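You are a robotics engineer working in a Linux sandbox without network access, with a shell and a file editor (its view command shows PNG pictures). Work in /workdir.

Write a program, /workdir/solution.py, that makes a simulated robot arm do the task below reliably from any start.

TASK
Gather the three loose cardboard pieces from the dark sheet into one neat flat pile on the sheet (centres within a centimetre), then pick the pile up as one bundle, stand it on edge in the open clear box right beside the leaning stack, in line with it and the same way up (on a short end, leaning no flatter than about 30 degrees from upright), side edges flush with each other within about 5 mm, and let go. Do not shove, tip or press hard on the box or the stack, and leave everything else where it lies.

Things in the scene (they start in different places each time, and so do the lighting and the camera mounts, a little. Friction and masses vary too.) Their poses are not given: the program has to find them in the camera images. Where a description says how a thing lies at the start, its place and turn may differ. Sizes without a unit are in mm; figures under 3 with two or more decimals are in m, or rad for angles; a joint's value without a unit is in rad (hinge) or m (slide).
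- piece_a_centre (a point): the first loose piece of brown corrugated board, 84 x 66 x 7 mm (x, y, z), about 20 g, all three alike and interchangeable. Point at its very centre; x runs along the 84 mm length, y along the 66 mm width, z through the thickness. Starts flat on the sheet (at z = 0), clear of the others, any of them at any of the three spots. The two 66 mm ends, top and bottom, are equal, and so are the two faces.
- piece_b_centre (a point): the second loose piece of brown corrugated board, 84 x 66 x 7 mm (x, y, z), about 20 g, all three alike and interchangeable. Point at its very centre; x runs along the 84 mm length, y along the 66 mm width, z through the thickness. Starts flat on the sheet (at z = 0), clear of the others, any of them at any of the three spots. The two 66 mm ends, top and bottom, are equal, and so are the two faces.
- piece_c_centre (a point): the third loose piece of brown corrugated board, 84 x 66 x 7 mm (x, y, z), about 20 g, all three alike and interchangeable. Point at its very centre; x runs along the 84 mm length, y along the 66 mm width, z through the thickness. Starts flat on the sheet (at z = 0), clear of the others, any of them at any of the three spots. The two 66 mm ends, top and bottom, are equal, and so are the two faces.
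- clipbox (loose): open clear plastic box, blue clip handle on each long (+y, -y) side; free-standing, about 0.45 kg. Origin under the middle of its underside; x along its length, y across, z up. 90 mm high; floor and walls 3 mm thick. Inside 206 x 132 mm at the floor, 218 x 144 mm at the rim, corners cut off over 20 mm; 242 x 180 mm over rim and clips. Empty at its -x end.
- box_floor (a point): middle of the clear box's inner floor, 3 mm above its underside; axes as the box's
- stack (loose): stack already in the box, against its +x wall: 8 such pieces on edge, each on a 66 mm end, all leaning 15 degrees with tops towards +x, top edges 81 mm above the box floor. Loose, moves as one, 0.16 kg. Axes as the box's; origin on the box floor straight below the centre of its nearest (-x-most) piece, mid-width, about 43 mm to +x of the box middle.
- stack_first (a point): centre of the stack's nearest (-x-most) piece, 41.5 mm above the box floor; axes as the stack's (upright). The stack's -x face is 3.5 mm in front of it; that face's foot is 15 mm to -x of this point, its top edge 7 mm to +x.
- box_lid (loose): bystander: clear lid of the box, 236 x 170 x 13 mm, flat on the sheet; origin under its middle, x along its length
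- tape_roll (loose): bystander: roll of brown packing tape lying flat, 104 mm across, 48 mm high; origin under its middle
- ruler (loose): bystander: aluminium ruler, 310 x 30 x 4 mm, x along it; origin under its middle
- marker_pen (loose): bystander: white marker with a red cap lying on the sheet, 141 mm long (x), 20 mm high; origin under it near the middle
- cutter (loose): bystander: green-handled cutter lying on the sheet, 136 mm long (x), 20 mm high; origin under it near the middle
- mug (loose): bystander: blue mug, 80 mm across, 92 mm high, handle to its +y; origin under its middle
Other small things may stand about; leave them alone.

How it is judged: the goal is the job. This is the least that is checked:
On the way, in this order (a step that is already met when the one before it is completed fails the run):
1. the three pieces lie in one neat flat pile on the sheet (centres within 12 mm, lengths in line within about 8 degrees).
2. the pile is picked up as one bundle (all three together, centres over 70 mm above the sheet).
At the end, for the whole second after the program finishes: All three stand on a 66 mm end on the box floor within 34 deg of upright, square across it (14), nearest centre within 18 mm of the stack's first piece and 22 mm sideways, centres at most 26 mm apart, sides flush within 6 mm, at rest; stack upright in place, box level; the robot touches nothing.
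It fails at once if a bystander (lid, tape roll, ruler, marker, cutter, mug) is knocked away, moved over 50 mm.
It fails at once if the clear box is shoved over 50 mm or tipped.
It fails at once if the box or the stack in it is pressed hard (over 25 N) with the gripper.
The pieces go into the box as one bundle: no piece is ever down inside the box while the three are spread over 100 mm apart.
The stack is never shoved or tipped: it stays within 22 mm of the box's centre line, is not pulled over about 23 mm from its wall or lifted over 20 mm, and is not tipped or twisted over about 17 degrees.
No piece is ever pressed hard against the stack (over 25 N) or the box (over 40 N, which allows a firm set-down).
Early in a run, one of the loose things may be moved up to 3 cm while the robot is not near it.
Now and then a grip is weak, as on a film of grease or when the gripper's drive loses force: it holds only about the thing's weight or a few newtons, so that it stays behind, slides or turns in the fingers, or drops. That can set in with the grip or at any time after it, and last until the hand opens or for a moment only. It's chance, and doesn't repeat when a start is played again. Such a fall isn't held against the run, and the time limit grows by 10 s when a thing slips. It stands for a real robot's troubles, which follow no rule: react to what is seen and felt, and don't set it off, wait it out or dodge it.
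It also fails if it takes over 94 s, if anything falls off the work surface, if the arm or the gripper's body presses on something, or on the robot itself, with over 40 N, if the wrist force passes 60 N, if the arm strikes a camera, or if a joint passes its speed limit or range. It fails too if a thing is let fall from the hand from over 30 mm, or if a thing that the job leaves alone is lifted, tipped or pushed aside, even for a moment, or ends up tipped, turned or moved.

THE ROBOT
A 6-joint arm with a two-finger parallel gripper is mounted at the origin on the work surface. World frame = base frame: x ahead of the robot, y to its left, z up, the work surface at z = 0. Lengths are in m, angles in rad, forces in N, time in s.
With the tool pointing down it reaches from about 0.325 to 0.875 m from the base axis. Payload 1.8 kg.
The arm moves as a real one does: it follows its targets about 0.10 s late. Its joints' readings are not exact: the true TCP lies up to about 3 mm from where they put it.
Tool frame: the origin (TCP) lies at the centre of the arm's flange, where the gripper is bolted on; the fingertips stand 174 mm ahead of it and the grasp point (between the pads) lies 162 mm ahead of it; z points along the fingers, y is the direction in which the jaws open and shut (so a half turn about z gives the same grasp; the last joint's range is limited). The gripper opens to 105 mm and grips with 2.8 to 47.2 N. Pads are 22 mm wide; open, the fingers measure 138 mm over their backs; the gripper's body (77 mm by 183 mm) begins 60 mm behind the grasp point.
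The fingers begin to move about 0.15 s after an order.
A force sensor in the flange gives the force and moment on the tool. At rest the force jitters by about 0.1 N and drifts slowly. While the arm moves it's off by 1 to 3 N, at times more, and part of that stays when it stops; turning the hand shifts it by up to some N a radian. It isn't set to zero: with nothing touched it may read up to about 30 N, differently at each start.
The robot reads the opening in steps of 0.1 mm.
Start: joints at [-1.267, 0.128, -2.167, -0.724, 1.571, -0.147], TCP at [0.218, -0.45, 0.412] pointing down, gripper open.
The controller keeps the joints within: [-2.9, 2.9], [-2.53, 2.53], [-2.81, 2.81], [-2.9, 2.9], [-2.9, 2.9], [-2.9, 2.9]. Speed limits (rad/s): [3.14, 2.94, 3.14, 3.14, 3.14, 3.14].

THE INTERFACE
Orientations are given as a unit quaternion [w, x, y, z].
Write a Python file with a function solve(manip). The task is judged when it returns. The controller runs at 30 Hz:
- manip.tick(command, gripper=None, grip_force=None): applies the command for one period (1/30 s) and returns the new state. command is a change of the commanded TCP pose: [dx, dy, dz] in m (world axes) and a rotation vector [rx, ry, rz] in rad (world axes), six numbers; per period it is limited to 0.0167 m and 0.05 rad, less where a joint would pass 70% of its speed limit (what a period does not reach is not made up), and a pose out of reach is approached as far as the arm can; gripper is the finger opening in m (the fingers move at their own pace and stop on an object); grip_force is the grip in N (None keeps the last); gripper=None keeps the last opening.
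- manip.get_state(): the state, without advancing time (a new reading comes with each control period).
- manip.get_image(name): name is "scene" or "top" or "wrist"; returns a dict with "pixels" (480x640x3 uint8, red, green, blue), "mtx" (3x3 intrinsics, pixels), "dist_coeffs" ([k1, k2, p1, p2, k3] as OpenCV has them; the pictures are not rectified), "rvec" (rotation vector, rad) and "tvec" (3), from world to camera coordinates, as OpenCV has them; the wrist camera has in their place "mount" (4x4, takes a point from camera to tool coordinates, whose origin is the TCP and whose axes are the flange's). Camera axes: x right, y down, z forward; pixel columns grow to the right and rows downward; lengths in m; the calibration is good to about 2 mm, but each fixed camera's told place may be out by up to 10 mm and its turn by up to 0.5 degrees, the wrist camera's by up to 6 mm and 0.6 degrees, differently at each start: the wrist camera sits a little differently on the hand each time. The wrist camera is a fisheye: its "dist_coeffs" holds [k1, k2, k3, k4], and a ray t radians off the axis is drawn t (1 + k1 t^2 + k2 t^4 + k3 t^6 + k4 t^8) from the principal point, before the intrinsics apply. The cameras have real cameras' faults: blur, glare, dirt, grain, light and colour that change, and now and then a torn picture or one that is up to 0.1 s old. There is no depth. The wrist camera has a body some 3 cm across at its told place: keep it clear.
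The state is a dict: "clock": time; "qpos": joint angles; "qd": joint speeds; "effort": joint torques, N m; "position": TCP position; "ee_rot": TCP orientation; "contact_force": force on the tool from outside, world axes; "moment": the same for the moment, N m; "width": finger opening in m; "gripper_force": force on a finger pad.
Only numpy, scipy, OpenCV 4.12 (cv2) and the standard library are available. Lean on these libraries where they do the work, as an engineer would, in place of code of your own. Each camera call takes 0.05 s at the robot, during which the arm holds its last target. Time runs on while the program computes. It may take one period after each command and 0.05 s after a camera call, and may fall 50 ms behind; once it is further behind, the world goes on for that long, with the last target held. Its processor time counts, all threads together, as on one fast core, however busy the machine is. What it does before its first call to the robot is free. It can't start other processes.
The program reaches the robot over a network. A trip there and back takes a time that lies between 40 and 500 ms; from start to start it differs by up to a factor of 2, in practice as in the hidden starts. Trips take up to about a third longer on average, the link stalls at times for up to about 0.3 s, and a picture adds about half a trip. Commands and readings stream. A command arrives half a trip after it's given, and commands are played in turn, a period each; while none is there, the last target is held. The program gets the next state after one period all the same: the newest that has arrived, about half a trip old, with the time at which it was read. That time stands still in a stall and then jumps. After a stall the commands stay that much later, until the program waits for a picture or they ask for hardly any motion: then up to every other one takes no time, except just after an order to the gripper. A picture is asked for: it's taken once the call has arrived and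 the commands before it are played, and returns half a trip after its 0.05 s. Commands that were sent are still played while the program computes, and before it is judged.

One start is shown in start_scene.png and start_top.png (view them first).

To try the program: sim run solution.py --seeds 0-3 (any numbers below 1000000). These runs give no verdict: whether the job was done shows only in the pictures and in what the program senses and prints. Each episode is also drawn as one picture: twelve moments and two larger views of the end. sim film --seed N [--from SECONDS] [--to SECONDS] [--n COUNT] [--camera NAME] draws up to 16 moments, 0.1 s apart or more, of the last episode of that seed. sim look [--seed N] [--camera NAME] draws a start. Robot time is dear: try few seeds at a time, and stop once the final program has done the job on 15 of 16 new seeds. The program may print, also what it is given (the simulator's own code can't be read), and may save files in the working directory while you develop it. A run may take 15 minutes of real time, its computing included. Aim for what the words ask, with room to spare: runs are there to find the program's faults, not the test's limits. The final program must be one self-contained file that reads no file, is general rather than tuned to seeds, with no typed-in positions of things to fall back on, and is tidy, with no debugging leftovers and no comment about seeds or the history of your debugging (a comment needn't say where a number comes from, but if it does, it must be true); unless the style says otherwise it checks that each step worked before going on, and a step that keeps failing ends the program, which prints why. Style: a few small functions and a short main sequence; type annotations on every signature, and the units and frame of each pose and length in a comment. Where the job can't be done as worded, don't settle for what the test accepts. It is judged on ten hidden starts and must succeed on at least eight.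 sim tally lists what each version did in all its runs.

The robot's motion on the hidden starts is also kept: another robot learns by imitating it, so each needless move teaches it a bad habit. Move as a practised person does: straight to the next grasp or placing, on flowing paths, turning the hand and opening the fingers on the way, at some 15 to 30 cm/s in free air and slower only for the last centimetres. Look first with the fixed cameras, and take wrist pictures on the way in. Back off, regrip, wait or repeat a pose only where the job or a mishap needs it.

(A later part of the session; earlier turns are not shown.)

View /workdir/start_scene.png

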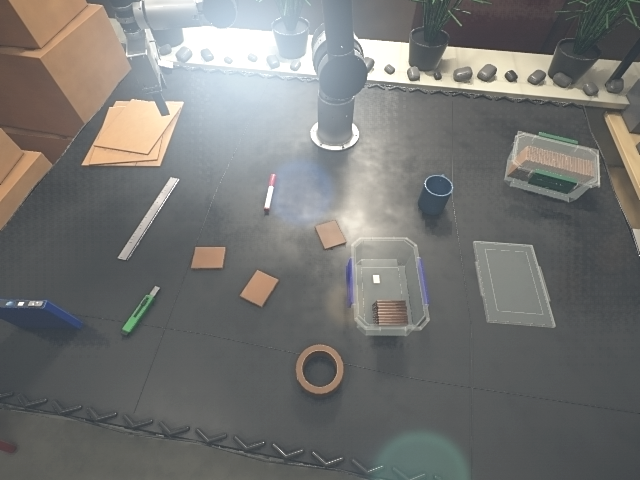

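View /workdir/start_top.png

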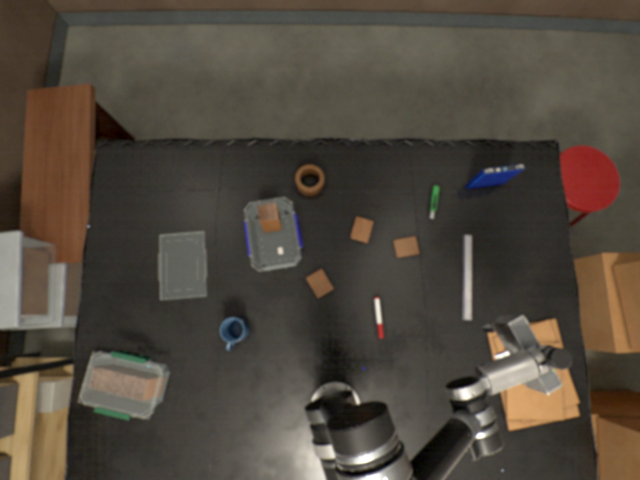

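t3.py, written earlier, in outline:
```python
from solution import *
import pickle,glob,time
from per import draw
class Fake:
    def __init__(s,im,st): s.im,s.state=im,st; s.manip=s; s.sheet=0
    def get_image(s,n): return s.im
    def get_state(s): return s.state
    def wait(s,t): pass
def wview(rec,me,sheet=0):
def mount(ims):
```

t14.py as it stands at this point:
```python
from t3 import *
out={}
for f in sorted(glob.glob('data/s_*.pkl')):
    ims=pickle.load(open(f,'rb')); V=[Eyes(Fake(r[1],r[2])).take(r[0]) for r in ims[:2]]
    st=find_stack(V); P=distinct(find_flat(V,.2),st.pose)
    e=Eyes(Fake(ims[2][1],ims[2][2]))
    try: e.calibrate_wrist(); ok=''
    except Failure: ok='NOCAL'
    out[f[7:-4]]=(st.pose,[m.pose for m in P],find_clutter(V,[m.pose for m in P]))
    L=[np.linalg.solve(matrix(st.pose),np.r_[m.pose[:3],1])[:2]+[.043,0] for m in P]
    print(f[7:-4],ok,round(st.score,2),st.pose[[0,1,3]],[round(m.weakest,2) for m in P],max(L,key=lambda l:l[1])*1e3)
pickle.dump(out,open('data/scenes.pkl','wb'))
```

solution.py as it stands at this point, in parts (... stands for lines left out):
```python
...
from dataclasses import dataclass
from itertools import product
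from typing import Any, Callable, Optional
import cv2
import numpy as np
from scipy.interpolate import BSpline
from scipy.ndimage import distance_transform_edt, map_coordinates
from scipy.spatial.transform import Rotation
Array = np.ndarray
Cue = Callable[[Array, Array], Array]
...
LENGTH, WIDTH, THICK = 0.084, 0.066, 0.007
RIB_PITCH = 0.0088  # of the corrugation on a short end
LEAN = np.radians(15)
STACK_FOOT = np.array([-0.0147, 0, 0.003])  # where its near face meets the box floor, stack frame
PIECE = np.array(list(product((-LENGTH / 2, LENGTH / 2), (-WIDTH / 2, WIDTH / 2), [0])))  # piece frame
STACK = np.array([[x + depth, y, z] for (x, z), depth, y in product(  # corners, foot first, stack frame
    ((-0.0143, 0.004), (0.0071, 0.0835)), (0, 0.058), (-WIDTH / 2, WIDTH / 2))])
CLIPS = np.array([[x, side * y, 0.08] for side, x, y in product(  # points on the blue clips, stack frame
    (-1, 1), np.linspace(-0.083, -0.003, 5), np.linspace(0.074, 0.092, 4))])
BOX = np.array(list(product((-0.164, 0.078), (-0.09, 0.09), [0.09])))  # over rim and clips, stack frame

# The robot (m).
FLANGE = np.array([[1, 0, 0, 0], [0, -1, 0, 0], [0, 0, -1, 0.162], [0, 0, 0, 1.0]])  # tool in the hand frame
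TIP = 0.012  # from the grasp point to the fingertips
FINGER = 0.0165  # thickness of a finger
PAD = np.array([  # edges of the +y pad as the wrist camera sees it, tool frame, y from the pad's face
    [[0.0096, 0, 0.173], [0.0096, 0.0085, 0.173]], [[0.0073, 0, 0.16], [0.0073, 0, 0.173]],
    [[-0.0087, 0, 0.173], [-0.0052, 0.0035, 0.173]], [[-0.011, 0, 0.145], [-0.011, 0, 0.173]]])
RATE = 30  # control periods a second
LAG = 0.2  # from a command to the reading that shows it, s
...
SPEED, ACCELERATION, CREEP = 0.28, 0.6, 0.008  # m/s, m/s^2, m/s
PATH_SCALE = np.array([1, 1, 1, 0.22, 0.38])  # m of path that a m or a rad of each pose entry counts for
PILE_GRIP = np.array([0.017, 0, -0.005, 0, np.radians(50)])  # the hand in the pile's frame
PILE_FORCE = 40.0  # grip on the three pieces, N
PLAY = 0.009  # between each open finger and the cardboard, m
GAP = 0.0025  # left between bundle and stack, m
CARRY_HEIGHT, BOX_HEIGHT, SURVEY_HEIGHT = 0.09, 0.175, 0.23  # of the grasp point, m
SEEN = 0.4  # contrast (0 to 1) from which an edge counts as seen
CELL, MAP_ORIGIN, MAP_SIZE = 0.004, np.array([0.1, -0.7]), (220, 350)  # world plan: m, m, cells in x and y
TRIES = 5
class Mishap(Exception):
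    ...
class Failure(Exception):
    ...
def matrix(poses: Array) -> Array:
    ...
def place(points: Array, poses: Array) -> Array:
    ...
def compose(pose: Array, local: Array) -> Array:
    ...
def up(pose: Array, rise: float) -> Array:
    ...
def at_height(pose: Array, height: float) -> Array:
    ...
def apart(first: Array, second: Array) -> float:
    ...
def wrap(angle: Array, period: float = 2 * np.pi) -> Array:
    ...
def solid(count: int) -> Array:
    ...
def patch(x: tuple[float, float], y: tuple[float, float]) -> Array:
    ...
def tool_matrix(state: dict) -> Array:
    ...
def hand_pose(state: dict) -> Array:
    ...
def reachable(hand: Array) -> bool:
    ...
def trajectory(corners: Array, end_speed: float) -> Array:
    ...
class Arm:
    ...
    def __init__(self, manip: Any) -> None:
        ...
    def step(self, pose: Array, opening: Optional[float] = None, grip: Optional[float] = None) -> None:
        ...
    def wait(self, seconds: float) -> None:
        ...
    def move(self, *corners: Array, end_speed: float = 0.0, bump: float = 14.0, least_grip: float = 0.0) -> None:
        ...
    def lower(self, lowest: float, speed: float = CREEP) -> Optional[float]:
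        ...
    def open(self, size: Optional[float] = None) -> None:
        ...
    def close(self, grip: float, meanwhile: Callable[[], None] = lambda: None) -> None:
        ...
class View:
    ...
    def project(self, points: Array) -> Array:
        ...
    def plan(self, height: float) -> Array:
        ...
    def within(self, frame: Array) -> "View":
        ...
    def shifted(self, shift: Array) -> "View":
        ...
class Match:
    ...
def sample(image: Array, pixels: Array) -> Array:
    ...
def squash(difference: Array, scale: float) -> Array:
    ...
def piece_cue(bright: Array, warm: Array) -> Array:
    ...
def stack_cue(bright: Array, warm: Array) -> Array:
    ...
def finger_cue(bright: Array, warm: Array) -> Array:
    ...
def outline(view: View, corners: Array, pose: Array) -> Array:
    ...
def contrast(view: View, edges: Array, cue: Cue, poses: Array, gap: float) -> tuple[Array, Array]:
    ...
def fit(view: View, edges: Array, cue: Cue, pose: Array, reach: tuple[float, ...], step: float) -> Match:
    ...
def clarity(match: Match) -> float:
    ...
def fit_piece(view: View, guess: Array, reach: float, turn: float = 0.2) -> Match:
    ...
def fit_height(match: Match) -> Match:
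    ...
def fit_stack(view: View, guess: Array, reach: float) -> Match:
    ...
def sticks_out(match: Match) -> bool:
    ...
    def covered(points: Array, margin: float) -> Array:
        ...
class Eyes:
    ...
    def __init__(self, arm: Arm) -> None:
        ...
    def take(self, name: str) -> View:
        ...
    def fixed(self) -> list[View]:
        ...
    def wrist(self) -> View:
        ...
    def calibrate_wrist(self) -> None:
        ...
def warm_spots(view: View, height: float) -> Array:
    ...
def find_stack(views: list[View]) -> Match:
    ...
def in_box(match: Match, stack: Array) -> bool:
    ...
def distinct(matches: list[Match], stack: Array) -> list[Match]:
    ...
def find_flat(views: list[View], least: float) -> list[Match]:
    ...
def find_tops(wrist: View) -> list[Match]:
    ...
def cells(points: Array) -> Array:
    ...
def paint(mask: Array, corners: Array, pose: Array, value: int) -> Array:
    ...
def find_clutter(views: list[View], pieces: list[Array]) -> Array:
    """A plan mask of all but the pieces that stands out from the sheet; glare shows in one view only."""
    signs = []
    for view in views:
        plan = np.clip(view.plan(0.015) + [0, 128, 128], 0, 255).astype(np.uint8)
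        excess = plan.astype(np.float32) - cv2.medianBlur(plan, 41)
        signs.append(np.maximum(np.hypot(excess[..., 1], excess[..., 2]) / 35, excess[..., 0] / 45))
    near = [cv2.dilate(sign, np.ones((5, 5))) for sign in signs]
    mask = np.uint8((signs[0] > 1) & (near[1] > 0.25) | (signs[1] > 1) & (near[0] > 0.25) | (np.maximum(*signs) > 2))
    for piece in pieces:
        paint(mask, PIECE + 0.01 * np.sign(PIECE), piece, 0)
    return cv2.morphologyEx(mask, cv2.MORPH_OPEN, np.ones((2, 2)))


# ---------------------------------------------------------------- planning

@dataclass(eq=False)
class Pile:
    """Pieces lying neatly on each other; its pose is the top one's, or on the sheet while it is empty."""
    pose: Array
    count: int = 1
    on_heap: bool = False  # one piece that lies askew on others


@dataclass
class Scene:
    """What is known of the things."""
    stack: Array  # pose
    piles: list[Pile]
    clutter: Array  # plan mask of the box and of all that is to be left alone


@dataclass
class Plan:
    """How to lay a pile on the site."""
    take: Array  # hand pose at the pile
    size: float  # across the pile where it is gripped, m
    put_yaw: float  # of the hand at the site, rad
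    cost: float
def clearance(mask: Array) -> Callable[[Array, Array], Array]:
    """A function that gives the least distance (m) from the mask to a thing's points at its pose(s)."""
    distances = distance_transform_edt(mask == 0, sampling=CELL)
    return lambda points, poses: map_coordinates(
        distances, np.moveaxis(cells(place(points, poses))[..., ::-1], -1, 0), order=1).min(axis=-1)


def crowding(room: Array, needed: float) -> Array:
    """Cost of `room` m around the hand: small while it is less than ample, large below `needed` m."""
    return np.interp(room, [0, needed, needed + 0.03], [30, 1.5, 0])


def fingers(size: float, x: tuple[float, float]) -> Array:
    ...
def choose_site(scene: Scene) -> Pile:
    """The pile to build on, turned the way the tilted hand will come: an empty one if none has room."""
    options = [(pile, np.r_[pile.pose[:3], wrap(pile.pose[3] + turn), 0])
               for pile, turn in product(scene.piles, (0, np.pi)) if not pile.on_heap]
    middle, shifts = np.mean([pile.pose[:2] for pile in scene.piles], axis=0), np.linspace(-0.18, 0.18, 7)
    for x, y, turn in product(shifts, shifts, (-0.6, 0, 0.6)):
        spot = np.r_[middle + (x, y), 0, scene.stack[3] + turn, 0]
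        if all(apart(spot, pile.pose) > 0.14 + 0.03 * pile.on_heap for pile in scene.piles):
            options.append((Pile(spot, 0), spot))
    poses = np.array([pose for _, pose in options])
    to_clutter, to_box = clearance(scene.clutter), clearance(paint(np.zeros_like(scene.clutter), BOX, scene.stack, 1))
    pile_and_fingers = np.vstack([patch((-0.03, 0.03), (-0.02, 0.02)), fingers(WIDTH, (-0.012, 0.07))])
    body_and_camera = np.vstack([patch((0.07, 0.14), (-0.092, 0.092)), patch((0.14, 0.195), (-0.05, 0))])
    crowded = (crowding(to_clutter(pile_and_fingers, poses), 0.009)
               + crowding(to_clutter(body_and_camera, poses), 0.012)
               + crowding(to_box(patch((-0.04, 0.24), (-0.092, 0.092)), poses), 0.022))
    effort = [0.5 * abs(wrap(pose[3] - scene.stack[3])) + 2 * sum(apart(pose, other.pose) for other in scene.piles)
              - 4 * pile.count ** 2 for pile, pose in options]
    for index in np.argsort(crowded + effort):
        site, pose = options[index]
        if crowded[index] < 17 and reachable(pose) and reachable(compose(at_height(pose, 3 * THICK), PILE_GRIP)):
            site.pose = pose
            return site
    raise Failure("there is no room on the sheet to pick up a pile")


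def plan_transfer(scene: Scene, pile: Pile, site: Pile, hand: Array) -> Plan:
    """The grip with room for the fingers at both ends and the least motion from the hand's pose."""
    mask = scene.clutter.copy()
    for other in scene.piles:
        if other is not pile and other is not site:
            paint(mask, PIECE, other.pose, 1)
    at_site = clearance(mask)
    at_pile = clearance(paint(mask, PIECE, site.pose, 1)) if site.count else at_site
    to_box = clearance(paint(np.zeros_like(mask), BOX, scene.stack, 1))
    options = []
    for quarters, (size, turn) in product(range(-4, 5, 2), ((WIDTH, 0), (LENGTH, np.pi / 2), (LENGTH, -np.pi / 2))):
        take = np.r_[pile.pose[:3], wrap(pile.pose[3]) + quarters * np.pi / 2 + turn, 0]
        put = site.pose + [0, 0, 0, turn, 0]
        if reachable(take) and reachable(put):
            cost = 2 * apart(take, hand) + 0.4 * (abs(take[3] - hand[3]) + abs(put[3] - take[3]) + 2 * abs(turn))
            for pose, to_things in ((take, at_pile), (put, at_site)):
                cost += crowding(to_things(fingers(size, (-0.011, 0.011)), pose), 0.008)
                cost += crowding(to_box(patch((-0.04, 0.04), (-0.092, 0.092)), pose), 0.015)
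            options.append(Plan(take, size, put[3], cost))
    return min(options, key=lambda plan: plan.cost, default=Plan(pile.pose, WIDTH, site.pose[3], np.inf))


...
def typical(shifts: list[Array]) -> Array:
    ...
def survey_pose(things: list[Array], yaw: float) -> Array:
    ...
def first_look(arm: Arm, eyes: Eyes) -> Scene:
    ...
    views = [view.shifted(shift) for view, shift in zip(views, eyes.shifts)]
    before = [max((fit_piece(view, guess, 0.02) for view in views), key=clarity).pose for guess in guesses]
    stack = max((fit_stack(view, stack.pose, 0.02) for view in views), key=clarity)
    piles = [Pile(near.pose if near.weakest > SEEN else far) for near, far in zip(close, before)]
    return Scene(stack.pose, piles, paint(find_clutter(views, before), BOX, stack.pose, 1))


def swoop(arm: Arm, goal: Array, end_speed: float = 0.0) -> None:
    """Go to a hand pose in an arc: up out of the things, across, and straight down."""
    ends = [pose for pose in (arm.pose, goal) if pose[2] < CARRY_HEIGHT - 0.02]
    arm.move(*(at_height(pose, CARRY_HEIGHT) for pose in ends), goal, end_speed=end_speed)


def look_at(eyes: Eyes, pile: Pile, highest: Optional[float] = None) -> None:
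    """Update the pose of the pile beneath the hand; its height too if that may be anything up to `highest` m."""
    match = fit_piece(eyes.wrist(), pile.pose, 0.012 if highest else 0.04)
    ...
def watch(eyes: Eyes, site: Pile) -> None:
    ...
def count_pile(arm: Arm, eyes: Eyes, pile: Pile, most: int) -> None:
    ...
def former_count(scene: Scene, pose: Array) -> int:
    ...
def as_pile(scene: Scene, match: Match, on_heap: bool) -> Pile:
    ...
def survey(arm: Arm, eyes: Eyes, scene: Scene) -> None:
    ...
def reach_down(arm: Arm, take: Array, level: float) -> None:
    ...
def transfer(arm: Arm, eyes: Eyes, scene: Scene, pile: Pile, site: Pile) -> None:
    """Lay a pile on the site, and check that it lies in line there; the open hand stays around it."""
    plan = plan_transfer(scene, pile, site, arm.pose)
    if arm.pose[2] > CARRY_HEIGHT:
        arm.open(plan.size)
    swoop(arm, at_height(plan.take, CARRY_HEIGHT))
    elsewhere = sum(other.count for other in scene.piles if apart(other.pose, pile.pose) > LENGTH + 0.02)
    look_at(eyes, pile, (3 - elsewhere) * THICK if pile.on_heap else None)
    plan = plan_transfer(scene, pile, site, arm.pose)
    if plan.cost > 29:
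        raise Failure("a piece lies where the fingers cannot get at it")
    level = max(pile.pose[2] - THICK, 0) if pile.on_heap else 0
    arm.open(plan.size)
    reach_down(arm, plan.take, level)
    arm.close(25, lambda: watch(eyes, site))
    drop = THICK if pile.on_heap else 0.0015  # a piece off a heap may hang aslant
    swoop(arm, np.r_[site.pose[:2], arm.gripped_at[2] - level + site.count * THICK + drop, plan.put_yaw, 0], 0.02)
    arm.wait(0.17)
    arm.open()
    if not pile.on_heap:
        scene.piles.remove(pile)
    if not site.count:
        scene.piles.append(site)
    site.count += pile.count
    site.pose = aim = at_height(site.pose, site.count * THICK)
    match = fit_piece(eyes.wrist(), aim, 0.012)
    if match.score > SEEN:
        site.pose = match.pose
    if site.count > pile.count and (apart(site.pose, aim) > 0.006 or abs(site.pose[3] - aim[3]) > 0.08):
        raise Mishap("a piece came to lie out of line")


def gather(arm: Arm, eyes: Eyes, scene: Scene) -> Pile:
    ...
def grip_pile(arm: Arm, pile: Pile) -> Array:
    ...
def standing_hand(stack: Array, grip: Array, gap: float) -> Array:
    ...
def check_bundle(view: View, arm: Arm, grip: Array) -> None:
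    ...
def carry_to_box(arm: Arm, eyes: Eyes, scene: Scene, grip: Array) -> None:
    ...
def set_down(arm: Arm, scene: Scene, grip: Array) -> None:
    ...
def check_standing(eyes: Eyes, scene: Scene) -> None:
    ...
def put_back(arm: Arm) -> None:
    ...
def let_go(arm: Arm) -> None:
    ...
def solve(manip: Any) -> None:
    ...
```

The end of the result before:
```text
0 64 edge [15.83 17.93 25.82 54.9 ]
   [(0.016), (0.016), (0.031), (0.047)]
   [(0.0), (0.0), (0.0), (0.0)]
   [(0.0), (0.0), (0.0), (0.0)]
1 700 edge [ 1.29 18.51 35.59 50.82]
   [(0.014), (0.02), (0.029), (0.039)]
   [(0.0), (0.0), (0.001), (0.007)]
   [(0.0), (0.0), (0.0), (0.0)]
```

```bash
cd /workdir && python - <<'E'
s=open('solution.py').read()
def rep(a,b):
    global s
    assert s.count(a)==1,a
    s=s.replace(a,b)
rep('''BOX = np.array(list(product((-0.164, 0.078), (-0.09, 0.09), [0.09])))  # over rim and clips, stack frame''',
'''BOX = np.array([[end * x - 0.043, side * y, 0.09] for (x, y), end, side in product(  # rim and clips, stack frame
    ((0.121, 0.061), (0.097, 0.084), (0.06, 0.09)), (-1, 1), (-1, 1))])''')
rep('''    put_yaw: float  # of the hand at the site, rad
''','''    grip: Array  # hand pose in the site's frame
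''')
rep('''    for quarters, (size, turn) in product(range(-4, 5, 2), ((WIDTH, 0), (LENGTH, np.pi / 2), (LENGTH, -np.pi / 2))):
        take = np.r_[pile.pose[:3], wrap(pile.pose[3]) + quarters * np.pi / 2 + turn, 0]
        put = site.pose + [0, 0, 0, turn, 0]
        if reachable(take) and reachable(put):
            cost = 2 * apart(take, hand) + 0.4 * (abs(take[3] - hand[3]) + abs(put[3] - take[3]) + 2 * abs(turn))
''','''    for halves, turn, share in product(range(-2, 3), (0, np.pi / 2, -np.pi / 2), (0, 0.18, 0.36)):
        size, side = (LENGTH, WIDTH) if turn else (WIDTH, LENGTH)
        back = share * side  # from the middle of the piece, which keeps the hand off what lies ahead
        grip = np.array([-back * np.cos(turn), -back * np.sin(turn), 0, turn, 0])
        take = compose(np.r_[pile.pose[:3], wrap(pile.pose[3]) + halves * np.pi, 0], grip)
        put = compose(site.pose, grip)
        if reachable(take) and reachable(put):
            turning = abs(take[3] - hand[3]) + abs(put[3] - take[3]) + 2 * abs(turn)
            cost = 2 * apart(take, hand) + 0.4 * turning + 20 * back
''')
rep("options.append(Plan(take, size, put[3], cost))","options.append(Plan(take, size, grip, cost))")
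rep("default=Plan(pile.pose, WIDTH, site.pose[3], np.inf))","default=Plan(pile.pose, WIDTH, np.zeros(5), np.inf))")
rep('''    swoop(arm, np.r_[site.pose[:2], arm.gripped_at[2] - level + site.count * THICK + drop, plan.put_yaw, 0], 0.02)
''','''    height = arm.gripped_at[2] - level + site.count * THICK + drop
    swoop(arm, at_height(compose(site.pose, plan.grip), height), 0.02)
''')
open('solution.py','w').write(s)
E
cat > t16.py <<'E'
import numpy as np,pickle,sys,time
exec(open('solution.py').read())
np.set_printoptions(precision=2,suppress=True,linewidth=170)
sc=pickle.load(open('data/scenes.pkl','rb')); rng=np.random.default_rng(1)
from scipy.spatial import ConvexHull
EQ=ConvexHull(BOX[:,:2]).equations
def boxdist(pts,st):
    L=(pts-st[:3])@matrix(st)[:3,:3]; d=(L[...,:2]@EQ[:,:2].T+EQ[:,2]).max(-1); z=L[...,2]-.09
    return np.where((d>0)&(z>0),np.hypot(d,z),np.maximum(d,z))
def cub(x,y,z): return np.array(list(product(*(np.linspace(a,b,2+int((b-a)/.015)) for a,b in(x,y,z)))))
BODY=np.vstack([cub((-.0385,.0385),(-.092,.092),(.06,.075)),cub((.05,.1),(-.05,0),(.115,.13))])
class A(Arm):
    def __init__(s):
        s.pose=np.array([.2177,-.45,.25,-1.12,0]); s.size=.087; s.gripped_at=None; s.sheet=0; s.sheet_felt=True; s.rec=[]; s.ph=''
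    def step(s,p,o=None,g=None): s.pose=p; s.rec.append((p,s.size,s.gripped_at is not None,s.ph))
    def move(s,*c,end_speed=0,**k):
        for p in trajectory(np.array([s.pose,*c]),end_speed): s.step(p)
    def lower(s,z,sp=0): s.step(at_height(s.pose,z))
    def close(s,g,m=lambda:0): m(); s.gripped_at=s.pose.copy()
class E_:
    def wrist(s): return None
fit_piece=lambda v,g,r: Match(None,g,1,1)
def look_at(e,p,h=None): p.pose=np.r_[p.pose[:2]+p.__dict__.pop('n',0),p.pose[2:]]
def watch(e,p): look_at(e,p)
check_bundle=lambda *a:0; fit_stack=lambda v,g,r: Match(None,g,1,1)
_pt=plan_transfer
def plan_transfer(*a):
    global last; last=_pt(*a); return last
_rd=reach_down
def reach_down(*a): G.append((round(apart(last.grip,np.zeros(2))*1e3),round(last.grip[3]),round(last.cost,1))); _rd(*a)
sc['113']=(np.array([.6453,.2215,0,.4986,0]),[np.array([x,y,.007,a,0]) for x,y,a in((.5657,-.1282,1.5188),(.6875,-.0705,-1.3375),(.5501,.032,.15))],0*sc['0'][2])
sc['115']=(np.array([.5813,.2734,0,.4113,0]),[np.array([x,y,.007,a,0]) for x,y,a in((.6438,-.1114,-.95),(.4495,-.2245,-1.1375),(.5013,.0678,-.456))],0*sc['0'][2])
tot=0;sl=0;ex=0;T=[]
for k,(st,P,cl) in sc.items():
  for n in range(1 if k in('113','115') else 4):
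    scene=Scene(st,[Pile(p.copy()) for p in P],paint(cl.copy(),BOX,st,1)); G=[]
    if n:
        a=rng.uniform(0,7); p=scene.piles[n-1]; p.n=rng.uniform(.015,.03)*np.array([np.cos(a),np.sin(a)])
        q=np.r_[p.pose[:2]+p.n,p.pose[2:]]; mk=scene.clutter.copy()
        for o in scene.piles:
            if o is not p: paint(mk,PIECE,o.pose,1)
        if clearance(mk)(patch((-.042,.042),(-.033,.033)),q)<.008: continue
    arm=A(); arm.move(survey_pose(P,(arm.pose[3]+st[3])/2)); tot+=1
    try:
        arm.ph='gather'; site=gather(arm,E_(),scene); arm.ph='grip'; g=grip_pile(arm,site); arm.ph='carry'; carry_to_box(arm,E_(),scene,g)
    except Failure as f: print(k,n,'FAIL',f); continue
    worst=(9,)
    for p,size,held,ph in arm.rec[::2]:
        w=size/2+(0 if held else PLAY); F=cub((-.011,.011),(w,w+FINGER),(-.012,.06)); pts=[BODY,F,F*[1,-1,1]]
        if held and ph=='gather': pts.append(cub((-.042,.042),(-.033,.033),(-.012,-.006)) if size==WIDTH else cub((-.033,.033),(-.042,.042),(-.012,-.006)))
        if held and ph=='carry': pts.append(place(solid(3),np.zeros(5))@np.linalg.inv(matrix(g))[:3,:3].T+np.linalg.inv(matrix(g))[:3,3])
        worst=min(worst,(boxdist(place(np.vstack(pts),p),st).min(),ph,round(p[2],3),held))
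    sl+=any(g[0] for g in G); ex+=len(G)>2; T.append(len(arm.rec)/30)
    if worst[0]<.014 or max(g[2] for g in G)>10 or len(G)>2 or k in('113','115'): print(k,n,round(worst[0]*1e3),worst[1:],G)
print(tot,'slid',sl,'extra',ex,np.mean(T))
E
python t16.py | sed 's/np.float64//g'
```

```text
13 0 23 ('carry', (0.174), True) [(0, 0, (0.0)), (15, 0, (0.6)), (30, 0, (1.1))]
13 2 23 ('carry', (0.174), True) [(0, 0, (0.0)), (0, 0, (0.4)), (30, 0, (1.1))]
13 3 23 ('carry', (0.174), True) [(0, 0, (0.1)), (15, 0, (0.6)), (30, 0, (1.1))]
202 0 22 ('carry', (0.171), True) [(0, 0, (0.1)), (0, 0, (0.1)), (0, -2, (1.6))]
202 1 22 ('carry', (0.171), True) [(0, 0, (0.1)), (0, 0, (0.1)), (0, -2, (1.6))]
202 2 22 ('carry', (0.171), True) [(0, 0, (0.1)), (0, 0, (0.2)), (0, -2, (1.6))]
202 3 22 ('carry', (0.171), True) [(0, 0, (0.1)), (0, 0, (0.1)), (0, -2, (2.4))]
203 0 18 ('carry', (0.165), True) [(0, 0, (0.7)), (0, 0, (0.9)), (0, -2, (2.5))]
203 2 19 ('carry', (0.166), True) [(0, 0, (0.7)), (0, 0, (0.6)), (0, -2, (2.5))]
204 0 23 ('carry', (0.173), True) [(0, 0, (0.3)), (0, 0, (0.5)), (0, 0, (0.5))]
204 1 23 ('carry', (0.173), True) [(0, 0, (0.4)), (0, 0, (0.5)), (0, 0, (0.5))]
204 2 23 ('carry', (0.173), True) [(0, 0, (0.3)), (0, 0, (0.5)), (0, 0, (0.6))]
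204 3 23 ('carry', (0.173), True) [(0, 0, (0.3)), (0, 0, (0.5)), (0, 0, (0.5))]
206 0 21 ('gather', (0.017), False) [(0, 0, (0.0)), (0, 0, (0.4)), (0, 0, (1.6))]
206 2 19 ('gather', (0.013), False) [(0, 0, (0.0)), (0, 0, (0.4)), (0, 0, (1.8))]
206 3 21 ('gather', (0.018), False) [(0, 0, (0.1)), (0, 0, (0.4)), (0, 0, (1.6))]
209 2 23 ('carry', (0.172), True) [(0, 0, (0.4)), (0, 0, (0.1)), (0, 0, (0.6))]
211 0 23 ('carry', (0.173), True) [(0, 0, (0.2)), (0, 0, (0.3)), (0, 0, (0.4))]
211 1 23 ('carry', (0.173), True) [(0, 0, (0.2)), (0, 0, (0.3)), (0, 0, (0.4))]
211 2 23 ('carry', (0.173), True) [(15, 0, (0.5)), (0, 0, (0.3)), (0, 0, (0.4))]
211 3 23 ('carry', (0.173), True) [(0, 0, (0.2)), (0, 0, (0.3)), (0, 0, (0.5))]
212 3 23 ('carry', (0.174), True) [(0, 0, (1.5)), (0, 0, (0.4)), (0, -2, (1.5))]
219 0 22 ('carry', (0.172), True) [(0, 0, (0.3)), (0, 0, (0.6)), (0, 2, (2.0))]
219 1 22 ('carry', (0.172), True) [(0, 0, (0.3)), (0, 0, (0.6)), (24, -2, (3.1))]
219 2 22 ('carry', (0.172), True) [(0, 0, (0.3)), (0, 0, (0.6)), (0, 2, (2.0))]
219 3 22 ('carry', (0.172), True) [(0, 0, (0.4)), (0, 0, (0.6)), (0, 2, (2.0))]
221 0 23 ('carry', (0.174), True) [(0, 0, (0.2)), (0, 0, (0.6)), (0, -2, (1.4))]
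221 1 23 ('carry', (0.174), True) [(0, 0, (0.2)), (0, 0, (0.6)), (0, -2, (1.5))]
221 3 23 ('carry', (0.174), True) [(0, 0, (0.2)), (0, 0, (0.6)), (0, -2, (1.4))]
223 0 23 ('carry', (0.174), True) [(0, 0, (0.3)), (0, 0, (0.2)), (0, 0, (1.0))]
223 1 23 ('carry', (0.174), True) [(0, 0, (0.4)), (0, 0, (0.2)), (0, 0, (1.0))]
223 2 23 ('carry', (0.174), True) [(0, 0, (0.3)), (0, 0, (0.2)), (15, 0, (1.0))]
223 3 23 ('carry', (0.174), True) [(0, 0, (0.3)), (0, 0, (0.3)), (0, 0, (1.0))]
224 0 22 ('carry', (0.172), True) [(0, 0, (0.6)), (0, 2, (1.5)), (0, -2, (1.3))]
224 1 22 ('carry', (0.172), True) [(0, 0, (0.7)), (0, 2, (1.5)), (0, -2, (1.3))]
224 2 22 ('carry', (0.172), True) [(0, 0, (0.6)), (0, 2, (1.5)), (0, -2, (1.4))]
224 3 22 ('carry', (0.172), True) [(0, 0, (0.6)), (0, 2, (1.5)), (0, -2, (1.3))]
226 0 7 ('gather', (0.09), True) [(0, 0, (0.1)), (30, 0, (3.9))]
226 2 7 ('gather', (0.09), True) [(0, 0, (0.2)), (30, 0, (3.9))]
228 2 23 ('carry', (0.174), True) [(0, 0, (0.0)), (0, 0, (0.2)), (24, -2, (3.5))]
229 0 FAIL a piece lies where the fingers cannot get at it
229 1 FAIL a piece lies where the fingers cannot get at it
229 3 FAIL a piece lies where the fingers cannot get at it
230 0 22 ('carry', (0.171), True) [(0, 0, (0.2)), (0, 0, (0.5)), (24, 2, (2.5))]
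230 1 22 ('carry', (0.171), True) [(0, 0, (0.2)), (0, 0, (0.5)), (24, 2, (2.5))]
230 2 22 ('carry', (0.171), True) [(0, 0, (0.2)), (0, 0, (0.5)), (24, 2, (2.5))]
230 3 22 ('carry', (0.171), True) [(0, 0, (0.2)), (0, 0, (0.5)), (24, 2, (3.1))]
233 2 23 ('carry', (0.174), True) [(0, 0, (0.1)), (0, 0, (0.5)), (30, 0, (1.1))]
235 0 23 ('carry', (0.174), True) [(0, 0, (0.1)), (0, 0, (0.2)), (0, -2, (2.0))]
235 1 23 ('carry', (0.174), True) [(0, 0, (0.1)), (0, 0, (0.2)), (30, 0, (2.2))]
235 2 23 ('carry', (0.174), True) [(0, 0, (0.1)), (0, 0, (0.2)), (0, -2, (2.0))]
235 3 23 ('carry', (0.174), True) [(0, 0, (0.1)), (0, 0, (0.3)), (0, -2, (2.0))]
236 0 23 ('carry', (0.174), True) [(0, 0, (0.0)), (0, 2, (1.9)), (0, 2, (1.4))]
236 2 23 ('carry', (0.174), True) [(0, 0, (0.0)), (0, 2, (1.9)), (0, 2, (1.5))]
236 3 23 ('carry', (0.174), True) [(0, 0, (0.0)), (0, 2, (1.9)), (0, 2, (1.4))]
238 0 23 ('carry', (0.173), True) [(0, 0, (0.6)), (0, 0, (0.5)), (0, 2, (1.6))]
238 1 23 ('carry', (0.173), True) [(0, 0, (0.7)), (0, 0, (0.5)), (0, 2, (1.6))]
238 2 23 ('carry', (0.173), True) [(0, 0, (0.6)), (0, 0, (0.5)), (0, 2, (1.6))]
238 3 23 ('carry', (0.173), True) [(0, 0, (0.6)), (0, 0, (0.5)), (0, 0, (1.4))]
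243 0 23 ('carry', (0.173), True) [(0, 0, (1.2)), (0, 0, (1.3)), (0, 0, (1.5))]
243 1 23 ('carry', (0.173), True) [(0, 0, (1.2)), (0, 0, (1.4)), (0, 0, (1.5))]
243 2 23 ('carry', (0.173), True) [(0, 0, (1.3)), (0, 0, (1.3)), (0, 0, (1.5))]
243 3 23 ('carry', (0.173), True) [(0, 0, (1.2)), (0, 0, (1.3)), (0, 0, (1.6))]
244 0 23 ('carry', (0.173), True) [(0, 0, (0.5)), (0, 0, (0.3)), (15, 0, (0.6))]
244 1 23 ('carry', (0.173), True) [(0, 0, (0.5)), (0, 0, (0.4)), (15, 0, (0.6))]
244 2 23 ('carry', (0.173), True) [(0, 0, (0.5)), (0, 0, (0.3)), (30, 0, (1.1))]
244 3 23 ('carry', (0.173), True) [(0, 0, (0.5)), (0, 0, (0.3)), (15, 0, (0.6))]
245 0 23 ('carry', (0.174), True) [(0, 0, (0.1)), (0, 0, (0.1)), (0, 2, (1.7))]
245 1 23 ('carry', (0.174), True) [(0, 0, (0.4)), (0, 0, (0.1)), (0, 2, (1.7))]
245 2 23 ('carry', (0.174), True) [(0, 0, (0.1)), (0, 0, (0.1)), (0, 2, (1.7))]
8 0 23 ('carry', (0.174), True) [(0, 0, (1.3)), (0, 2, (1.8)), (0, 2, (1.5))]
8 1 23 ('carry', (0.174), True) [(0, 0, (1.3)), (0, 2, (1.8)), (0, 2, (1.6))]
8 2 23 ('carry', (0.174), True) [(0, 0, (1.3)), (0, 2, (1.9)), (0, 2, (1.5))]
8 3 23 ('carry', (0.174), True) [(15, 0, (1.5)), (0, 2, (1.8)), (0, 2, (1.5))]
113 0 21 ('carry', (0.17), True) [(0, 0, (0.1)), (24, 2, (3.1))]
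115 0 23 ('carry', (0.173), True) [(0, 0, (0.1)), (24, 2, (2.2))]
241 slid 51 extra 69 18.503921568627447
```

```bash
cd /workdir && cat > t17.py <<'E'
import numpy as np,pickle,sys
exec(open('solution.py').read())
np.set_printoptions(precision=2,suppress=True,linewidth=170)
sc=pickle.load(open('data/scenes.pkl','rb')); tiles=[]
pf = np.vstack([patch((-0.03, 0.03), (-0.02, 0.02)), fingers(WIDTH, (-0.012, 0.07))])
bc = np.vstack([patch((0.07, 0.14), (-0.092, 0.092)), patch((0.14, 0.195), (-0.05, 0))])
for k in sys.argv[1:]:
    st,P,cl=sc[k]; scene=Scene(st,[Pile(p.copy()) for p in P],paint(cl.copy(),BOX,st,1))
    tc,tb=clearance(scene.clutter),clearance(paint(np.zeros_like(cl),BOX,st,1)); print(k)
    for p in P:
        for t in(0,np.pi):
            q=np.r_[p[:3],wrap(p[3]+t),0]; r=reachable(q),reachable(compose(at_height(q,.021),PILE_GRIP))
            if abs(q[3])<2.1: print('  ',q[[0,1,3]],[int(x) for x in r],[round(float(x)*1e3) for x in(tc(pf,q),tc(bc,q),tb(patch((-0.04, 0.24), (-0.092, 0.092)),q))])
    site=choose_site(scene)
    img=cv2.cvtColor(cv2.resize(scene.clutter*255,None,fx=3,fy=3,interpolation=0),8)
    def dots(pts,pose,c):
        for u in cells(place(pts,pose)): cv2.circle(img,tuple(((u+.5)*3).astype(int)),1,c,-1)
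    for p in P: dots(patch((-.042,.042),(-.033,.033)),p,(0,120,255))
    dots(np.vstack([pf,bc]),site.pose,(0,255,0))
    tiles.append(cv2.putText(img.transpose(1,0,2)[::-1,::-1][60:520,330:810].copy(),k,(5,25),0,.8,(0,255,255),2))
cv2.imwrite('m.png',np.vstack([np.hstack(tiles[i:i+4]) for i in range(0,len(tiles),4)]))
E
python t17.py 226 229 230 202 204 206 211 219 221 223 235 244
```

View /workdir/m.png

```text
226
   [0.49 0.04 0.11] [1, 1] [0, 0, 0]
   [ 0.57 -0.25 -1.52] [1, 1] [37, 0, 290]
   [ 0.57 -0.25  1.62] [1, 0] [90, 83, 90]
   [ 0.66 -0.02  1.37] [1, 1] [39, 0, 0]
   [ 0.66 -0.02 -1.77] [1, 1] [87, 134, 47]
229
   [ 0.66 -0.07 -1.05] [1, 1] [25, 6, 168]
   [ 0.66 -0.07  2.09] [1, 0] [15, 0, 0]
   [0.41 0.08 1.28] [1, 1] [0, 0, 0]
   [ 0.41  0.08 -1.87] [1, 1] [0, 9, 6]
   [ 0.43 -0.21 -0.69] [1, 1] [72, 65, 227]
230
   [ 0.65 -0.17 -0.17] [1, 0] [112, 46, 157]
   [ 0.56 -0.29  1.39] [1, 0] [90, 124, 114]
   [ 0.56 -0.29 -1.75] [1, 1] [75, 0, 314]
   [ 0.43  0.07 -0.6 ] [1, 1] [0, 0, 0]
202
   [ 0.64 -0.09 -0.26] [1, 0] [66, 45, 144]
   [ 0.52 -0.17 -0.77] [1, 1] [40, 0, 226]
   [0.54 0.03 0.38] [1, 1] [26, 0, 0]
204
   [ 0.68 -0.09 -0.62] [1, 0] [67, 65, 162]
   [ 0.46 -0.05 -1.16] [1, 1] [51, 0, 96]
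   [ 0.46 -0.05  1.98] [1, 0] [0, 0, 0]
   [ 0.46 -0.29 -1.01] [1, 1] [46, 0, 320]
206
   [ 0.46 -0.39 -1.54] [1, 1] [0, 0, 484]
   [ 0.46 -0.39  1.6 ] [1, 0] [32, 56, 284]
   [ 0.44  0.01 -0.23] [1, 1] [60, 81, 20]
   [ 0.61 -0.02  0.64] [1, 1] [59, 0, 119]
211
   [ 0.62 -0.25 -0.71] [1, 0] [4, 0, 291]
   [ 0.36 -0.34 -0.49] [1, 1] [19, 0, 379]
   [ 0.43 -0.02 -1.14] [1, 1] [52, 0, 62]
   [ 0.43 -0.02  2.  ] [1, 0] [66, 21, 12]
219
   [ 0.54  0.02 -0.39] [1, 1] [16, 0, 8]
   [ 0.44 -0.29 -1.31] [1, 1] [57, 0, 352]
   [ 0.44 -0.29  1.83] [1, 0] [23, 0, 162]
   [ 0.66 -0.12 -0.66] [1, 0] [72, 41, 172]
221
   [ 0.46 -0.08  0.56] [1, 1] [0, 35, 23]
   [ 0.45 -0.26 -1.29] [1, 1] [28, 0, 329]
   [ 0.45 -0.26  1.85] [1, 0] [1, 0, 135]
   [ 0.61 -0.14  0.58] [1, 1] [60, 0, 147]
223
   [ 0.52 -0.04  0.34] [1, 1] [115, 0, 85]
   [ 0.55 -0.32 -0.56] [1, 1] [0, 0, 382]
   [ 0.69 -0.13  0.56] [1, 0] [42, 0, 215]
235
   [ 0.62 -0.13 -1.03] [1, 1] [0, 0, 237]
   [ 0.46 -0.07  0.08] [1, 1] [46, 2, 126]
   [ 0.47 -0.27 -0.34] [1, 1] [72, 0, 319]
244
   [ 0.42 -0.33 -1.37] [1, 1] [42, 0, 348]
   [ 0.42 -0.33  1.77] [1, 0] [67, 0, 173]
   [ 0.52 -0.05  0.28] [1, 1] [54, 12, 18]
   [ 0.65 -0.12 -0.17] [1, 0] [66, 33, 107]
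```

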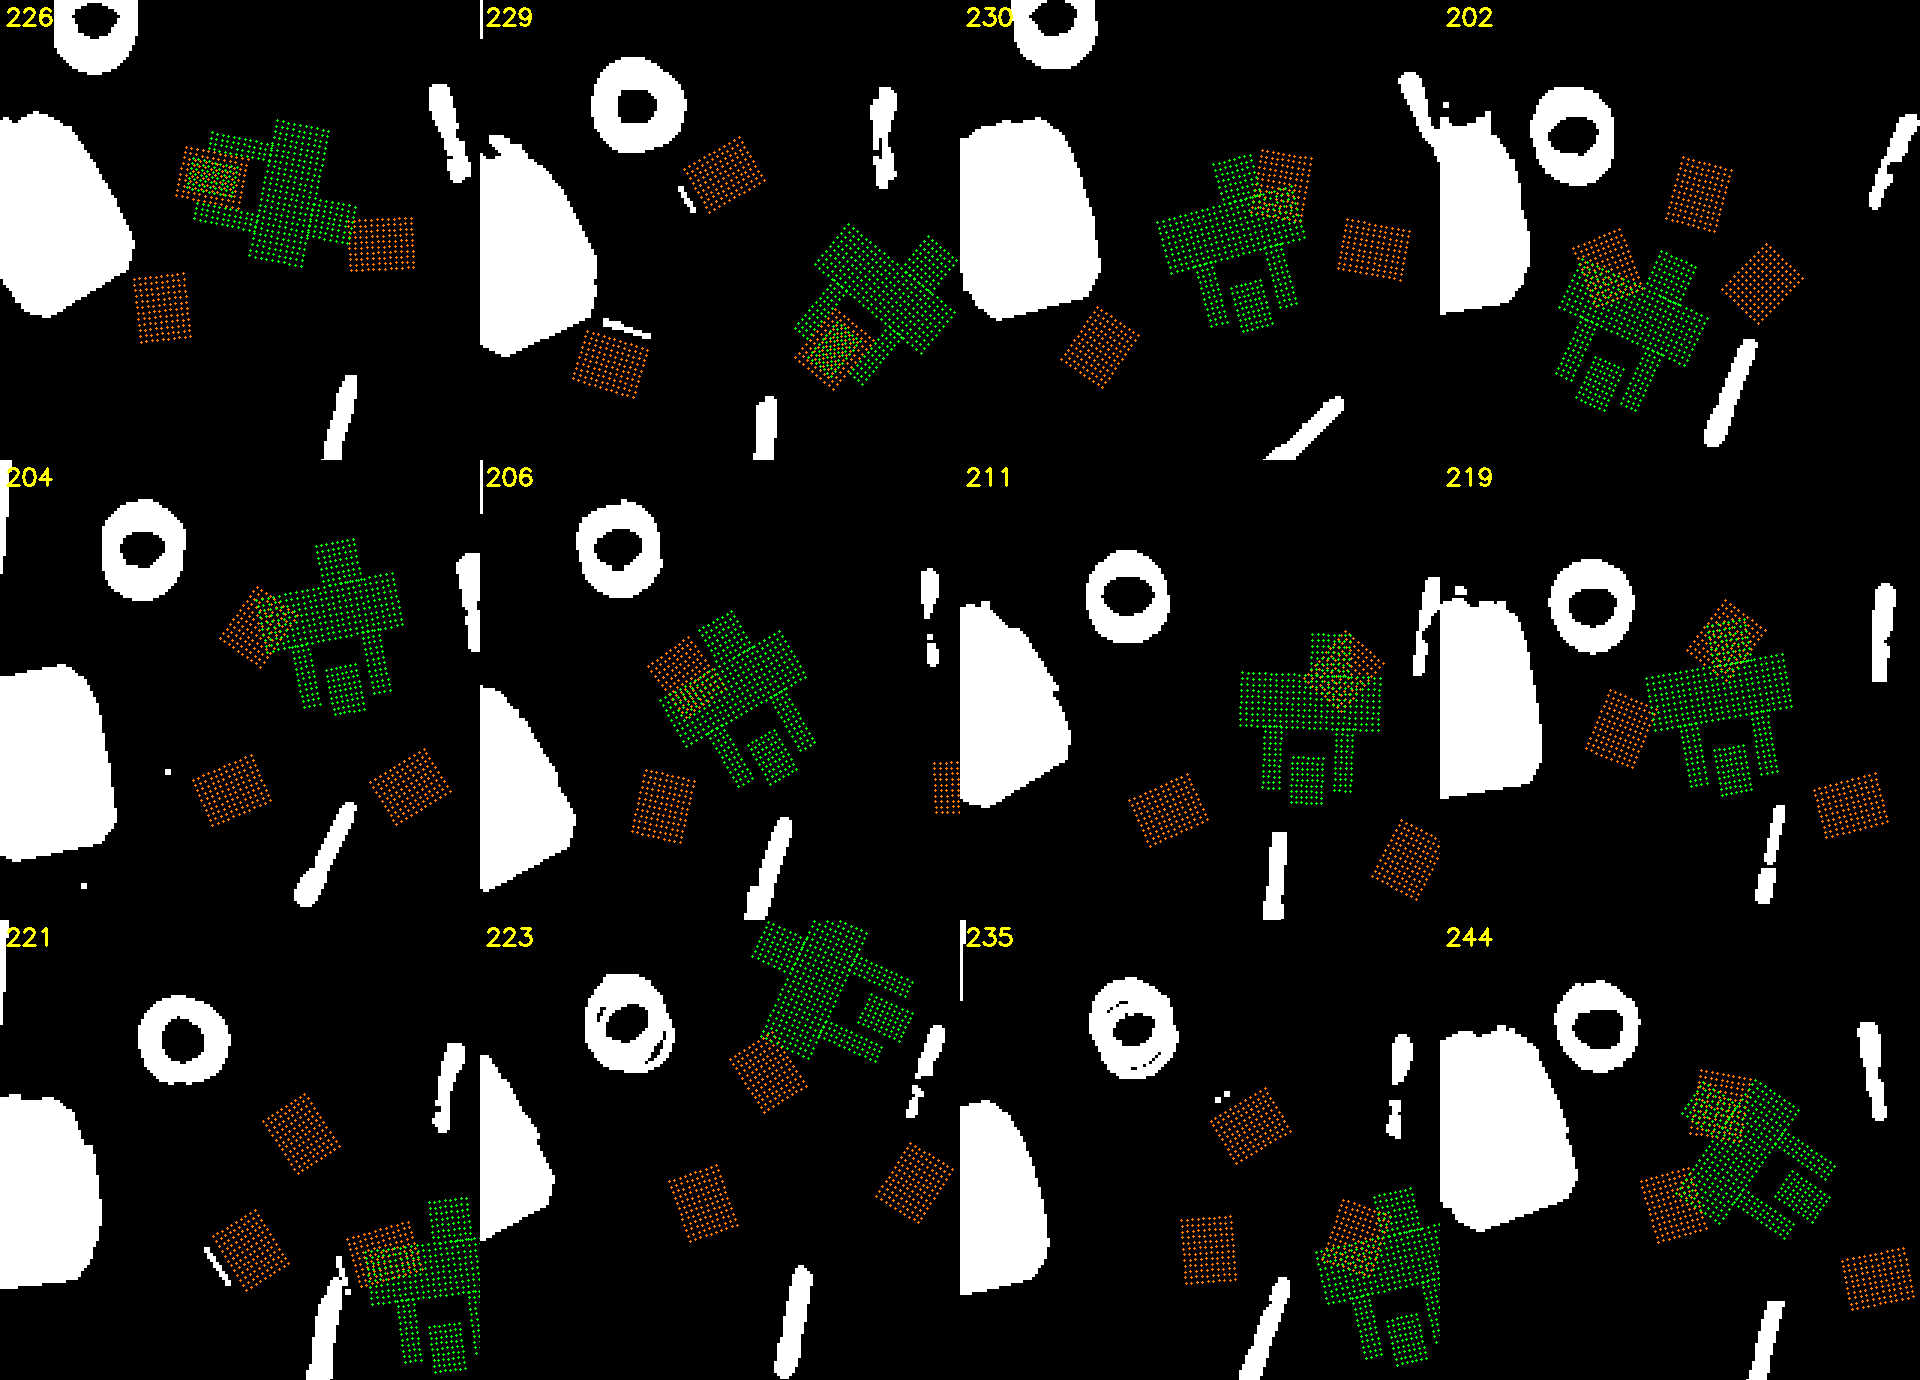

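```bash
cd /workdir && python - <<'E'
from t3 import *
ims=pickle.load(open('data/s_0.pkl','rb')); c=(FLANGE@np.array(ims[2][1]['mount']))[:3,3]; print(c*1e3, place(c,compose(np.array([0,0,.021,0,0]),PILE_GRIP))*1e3)
out={}
for f in sorted(glob.glob('data/s_*.pkl')):
    ims=pickle.load(open(f,'rb')); V=[Eyes(Fake(r[1],r[2])).take(r[0]) for r in ims[:2]]
    st=find_stack(V); P=[m.pose for m in distinct(find_flat(V,.2),st.pose)]
    F=[[fit_piece(v,p,.025).pose for p in P] for v in V]; d=np.median([a[:2]-b[:2] for a,b in zip(*F)],axis=0)
    V=[V[0].shifted(-d/2),V[1].shifted(d/2)]
    P=[max((fit_piece(v,p,.02) for v in V),key=clarity).pose for p in P]; st=max((fit_stack(v,st.pose,.02) for v in V),key=clarity)
    out[f[7:-4]]=(st.pose,P,find_clutter(V,P))
pickle.dump(out,open('data/scenes.pkl','wb'))
E
sed -i 's/0.4 \* turning + 20 \* back/0.4 * turning + 60 * back/' solution.py
sed -i 's/ or len(G)>2 or k/ or k/' t16.py; python t16.py | sed 's/np.float64//g'
cp solution.py /tmp/s.py; sed -i 's/patch((0.07, 0.14), (-0.092, 0.092)), patch((0.14, 0.195), (-0.05, 0))/patch((0.08, 0.1), (-0.092, 0.092)), patch((0.155, 0.185), (-0.04, -0.01))/' solution.py;  python t16.py | tail -1; cp /tmp/s.py solution.py; grep -n "0\.68\|stretch" kin.py | head; sed -n 1,25p kin.py
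```

```text
[ 71.38 -25.83 141.24] [[171.08 -25.83  52.11]]
226 0 7 ('gather', (0.09), True) [(0, 0, (0.1)), (30, 0, (5.0))]
226 2 7 ('gather', (0.09), True) [(0, 0, (0.2)), (30, 0, (5.0))]
113 0 20 ('gather', (0.016), False) [(0, 0, (0.1)), (12, 2, (4.0))]
115 0 17 ('gather', (0.016), False) [(0, 0, (0.1)), (0, -2, (2.9))]
245 slid 19 extra 61 18.131836734693874
245 slid 19 extra 52 17.856598639455783
import pickle,glob,numpy as np
from scipy.spatial.transform import Rotation as R
from scipy.optimize import least_squares
log,ims=pickle.load(open(sorted(glob.glob('data/probe*'))[-1],'rb'))
Q=np.array([l[2]['qpos'] for l in log]);P=np.array([l[2]['position'] for l in log]);Ro=R.from_quat([l[2]['ee_rot'] for l in log],scalar_first=True)
print(Q[::40].round(3))
import itertools
best=[]
for s in itertools.product([1,-1],repeat=5):
  for o in (0,1,2,3):
   for o5 in (0,1,2,3):
    r=R.from_euler('z',Q[::10,0])*R.from_euler('y',s[0]*Q[::10,1]+s[1]*Q[::10,2]+s[2]*Q[::10,3]+o*np.pi/2)*R.from_euler('z',s[3]*Q[::10,4]+o5*np.pi/2)*R.from_euler('y',s[4]*Q[::10,5])
    d=r.inv()*Ro[::10]; best.append(((d*d.mean().inv()).magnitude().max(),s,o,o5,d.mean().as_matrix().round(2).tolist()))
for b in sorted(best)[:4]:print(b)
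_,s,o,o5,_=sorted(best)[0]
r1=R.from_euler('z',Q[:,0]);r2=r1*R.from_euler('y',s[0]*Q[:,1]);r3=r2*R.from_euler('y',s[1]*Q[:,2]);r4=r3*R.from_euler('y',s[2]*Q[:,3]+o*np.pi/2)
A=np.stack([np.tile([0,0,1.],(len(Q),1)),r1.apply([0,1,0]),r2.apply([0,0,1]),r3.apply([0,0,1]),r3.apply([1,0,0]),r4.apply([0,0,1]),Ro.apply([0,0,1])],-1).reshape(-1,7)
x=np.linalg.lstsq(A,P.ravel())[0];print(x.round(4),np.abs(A@x-P.ravel()).max())
```

```bash
cd /workdir && python - <<'E'
s=open('solution.py').read()
def rep(a,b):
    global s
    assert s.count(a)==1,a
    s=s.replace(a,b)
rep('''def crowding(room''','''def box_clearance(scene: Scene) -> Callable[[Array, Array], Array]:
    """The same for the box's rim."""
    return clearance(paint(np.zeros_like(scene.clutter), BOX, scene.stack, 1))


def arc_height(scene: Scene, start: Array, goal: Array) -> float:
    """Height (m) at which the hand crosses between two poses: well over the box if the way passes close to it."""
    room = box_clearance(scene)(np.zeros(3), np.linspace(start, goal, 20)).min()
    return CARRY_HEIGHT + (0.05 if room < 0.085 else 0)


def crowding(room''')
rep("clearance(scene.clutter), clearance(paint(np.zeros_like(scene.clutter), BOX, scene.stack, 1))","clearance(scene.clutter), box_clearance(scene)")
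rep("    to_box = clearance(paint(np.zeros_like(mask), BOX, scene.stack, 1))\n","    to_box, body = box_clearance(scene), patch((-0.04, 0.04), (-0.092, 0.092))\n")
rep("to_box(patch((-0.04, 0.04), (-0.092, 0.092)), pose)","to_box(body, pose)")
rep('''def swoop(arm: Arm, goal: Array, end_speed: float = 0.0) -> None:
    """Go to a hand pose in an arc: up out of the things, across, and straight down."""
    ends = [pose for pose in (arm.pose, goal) if pose[2] < CARRY_HEIGHT - 0.02]
    arm.move(*(at_height(pose, CARRY_HEIGHT) for pose in ends), goal, end_speed=end_speed)''',
'''def swoop(arm: Arm, goal: Array, end_speed: float = 0.0, height: float = CARRY_HEIGHT) -> None:
    """Go to a hand pose in an arc: up out of the things, across at `height` m, and straight down."""
    ends = [pose for pose in (arm.pose, goal) if pose[2] < height - 0.02]
    arm.move(*(at_height(pose, height) for pose in ends), goal, end_speed=end_speed)''')
rep("    swoop(arm, at_height(plan.take, CARRY_HEIGHT))\n","    swoop(arm, at_height(plan.take, CARRY_HEIGHT), height=arc_height(scene, arm.pose, plan.take))\n")
rep('''    height = arm.gripped_at[2] - level + site.count * THICK + drop
    swoop(arm, at_height(compose(site.pose, plan.grip), height), 0.02)
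''','''    put = at_height(compose(site.pose, plan.grip), arm.gripped_at[2] - level + site.count * THICK + drop)
    swoop(arm, put, 0.02, arc_height(scene, arm.pose, put))
''')
rep("    if plan.cost > 29:","    if plan.cost > 22:")
open('solution.py','w').write(s)
E
python t16.py | sed 's/np.float64//g'; awk 'length>120' solution.py
python - <<'E'
from solution import *
import pickle,time
cv2.setNumThreads(1)
st,P,cl=pickle.load(open('data/scenes.pkl','rb'))['226']; sc=Scene(st,[Pile(p) for p in P],cl); s=choose_site(sc)
t=time.process_time(); plan_transfer(sc,sc.piles[0],s,P[0]); t1=time.process_time(); arc_height(sc,P[0],P[1]); print(t1-t,time.process_time()-t1)
E
```

```text
113 0 20 ('gather', (0.016), False) [(0, 0, (0.1)), (12, 2, (4.0))]
115 0 17 ('gather', (0.016), False) [(0, 0, (0.1)), (0, -2, (2.9))]
245 slid 19 extra 61 18.164217687074828
0.02182331999999998 0.003402410000000078
```

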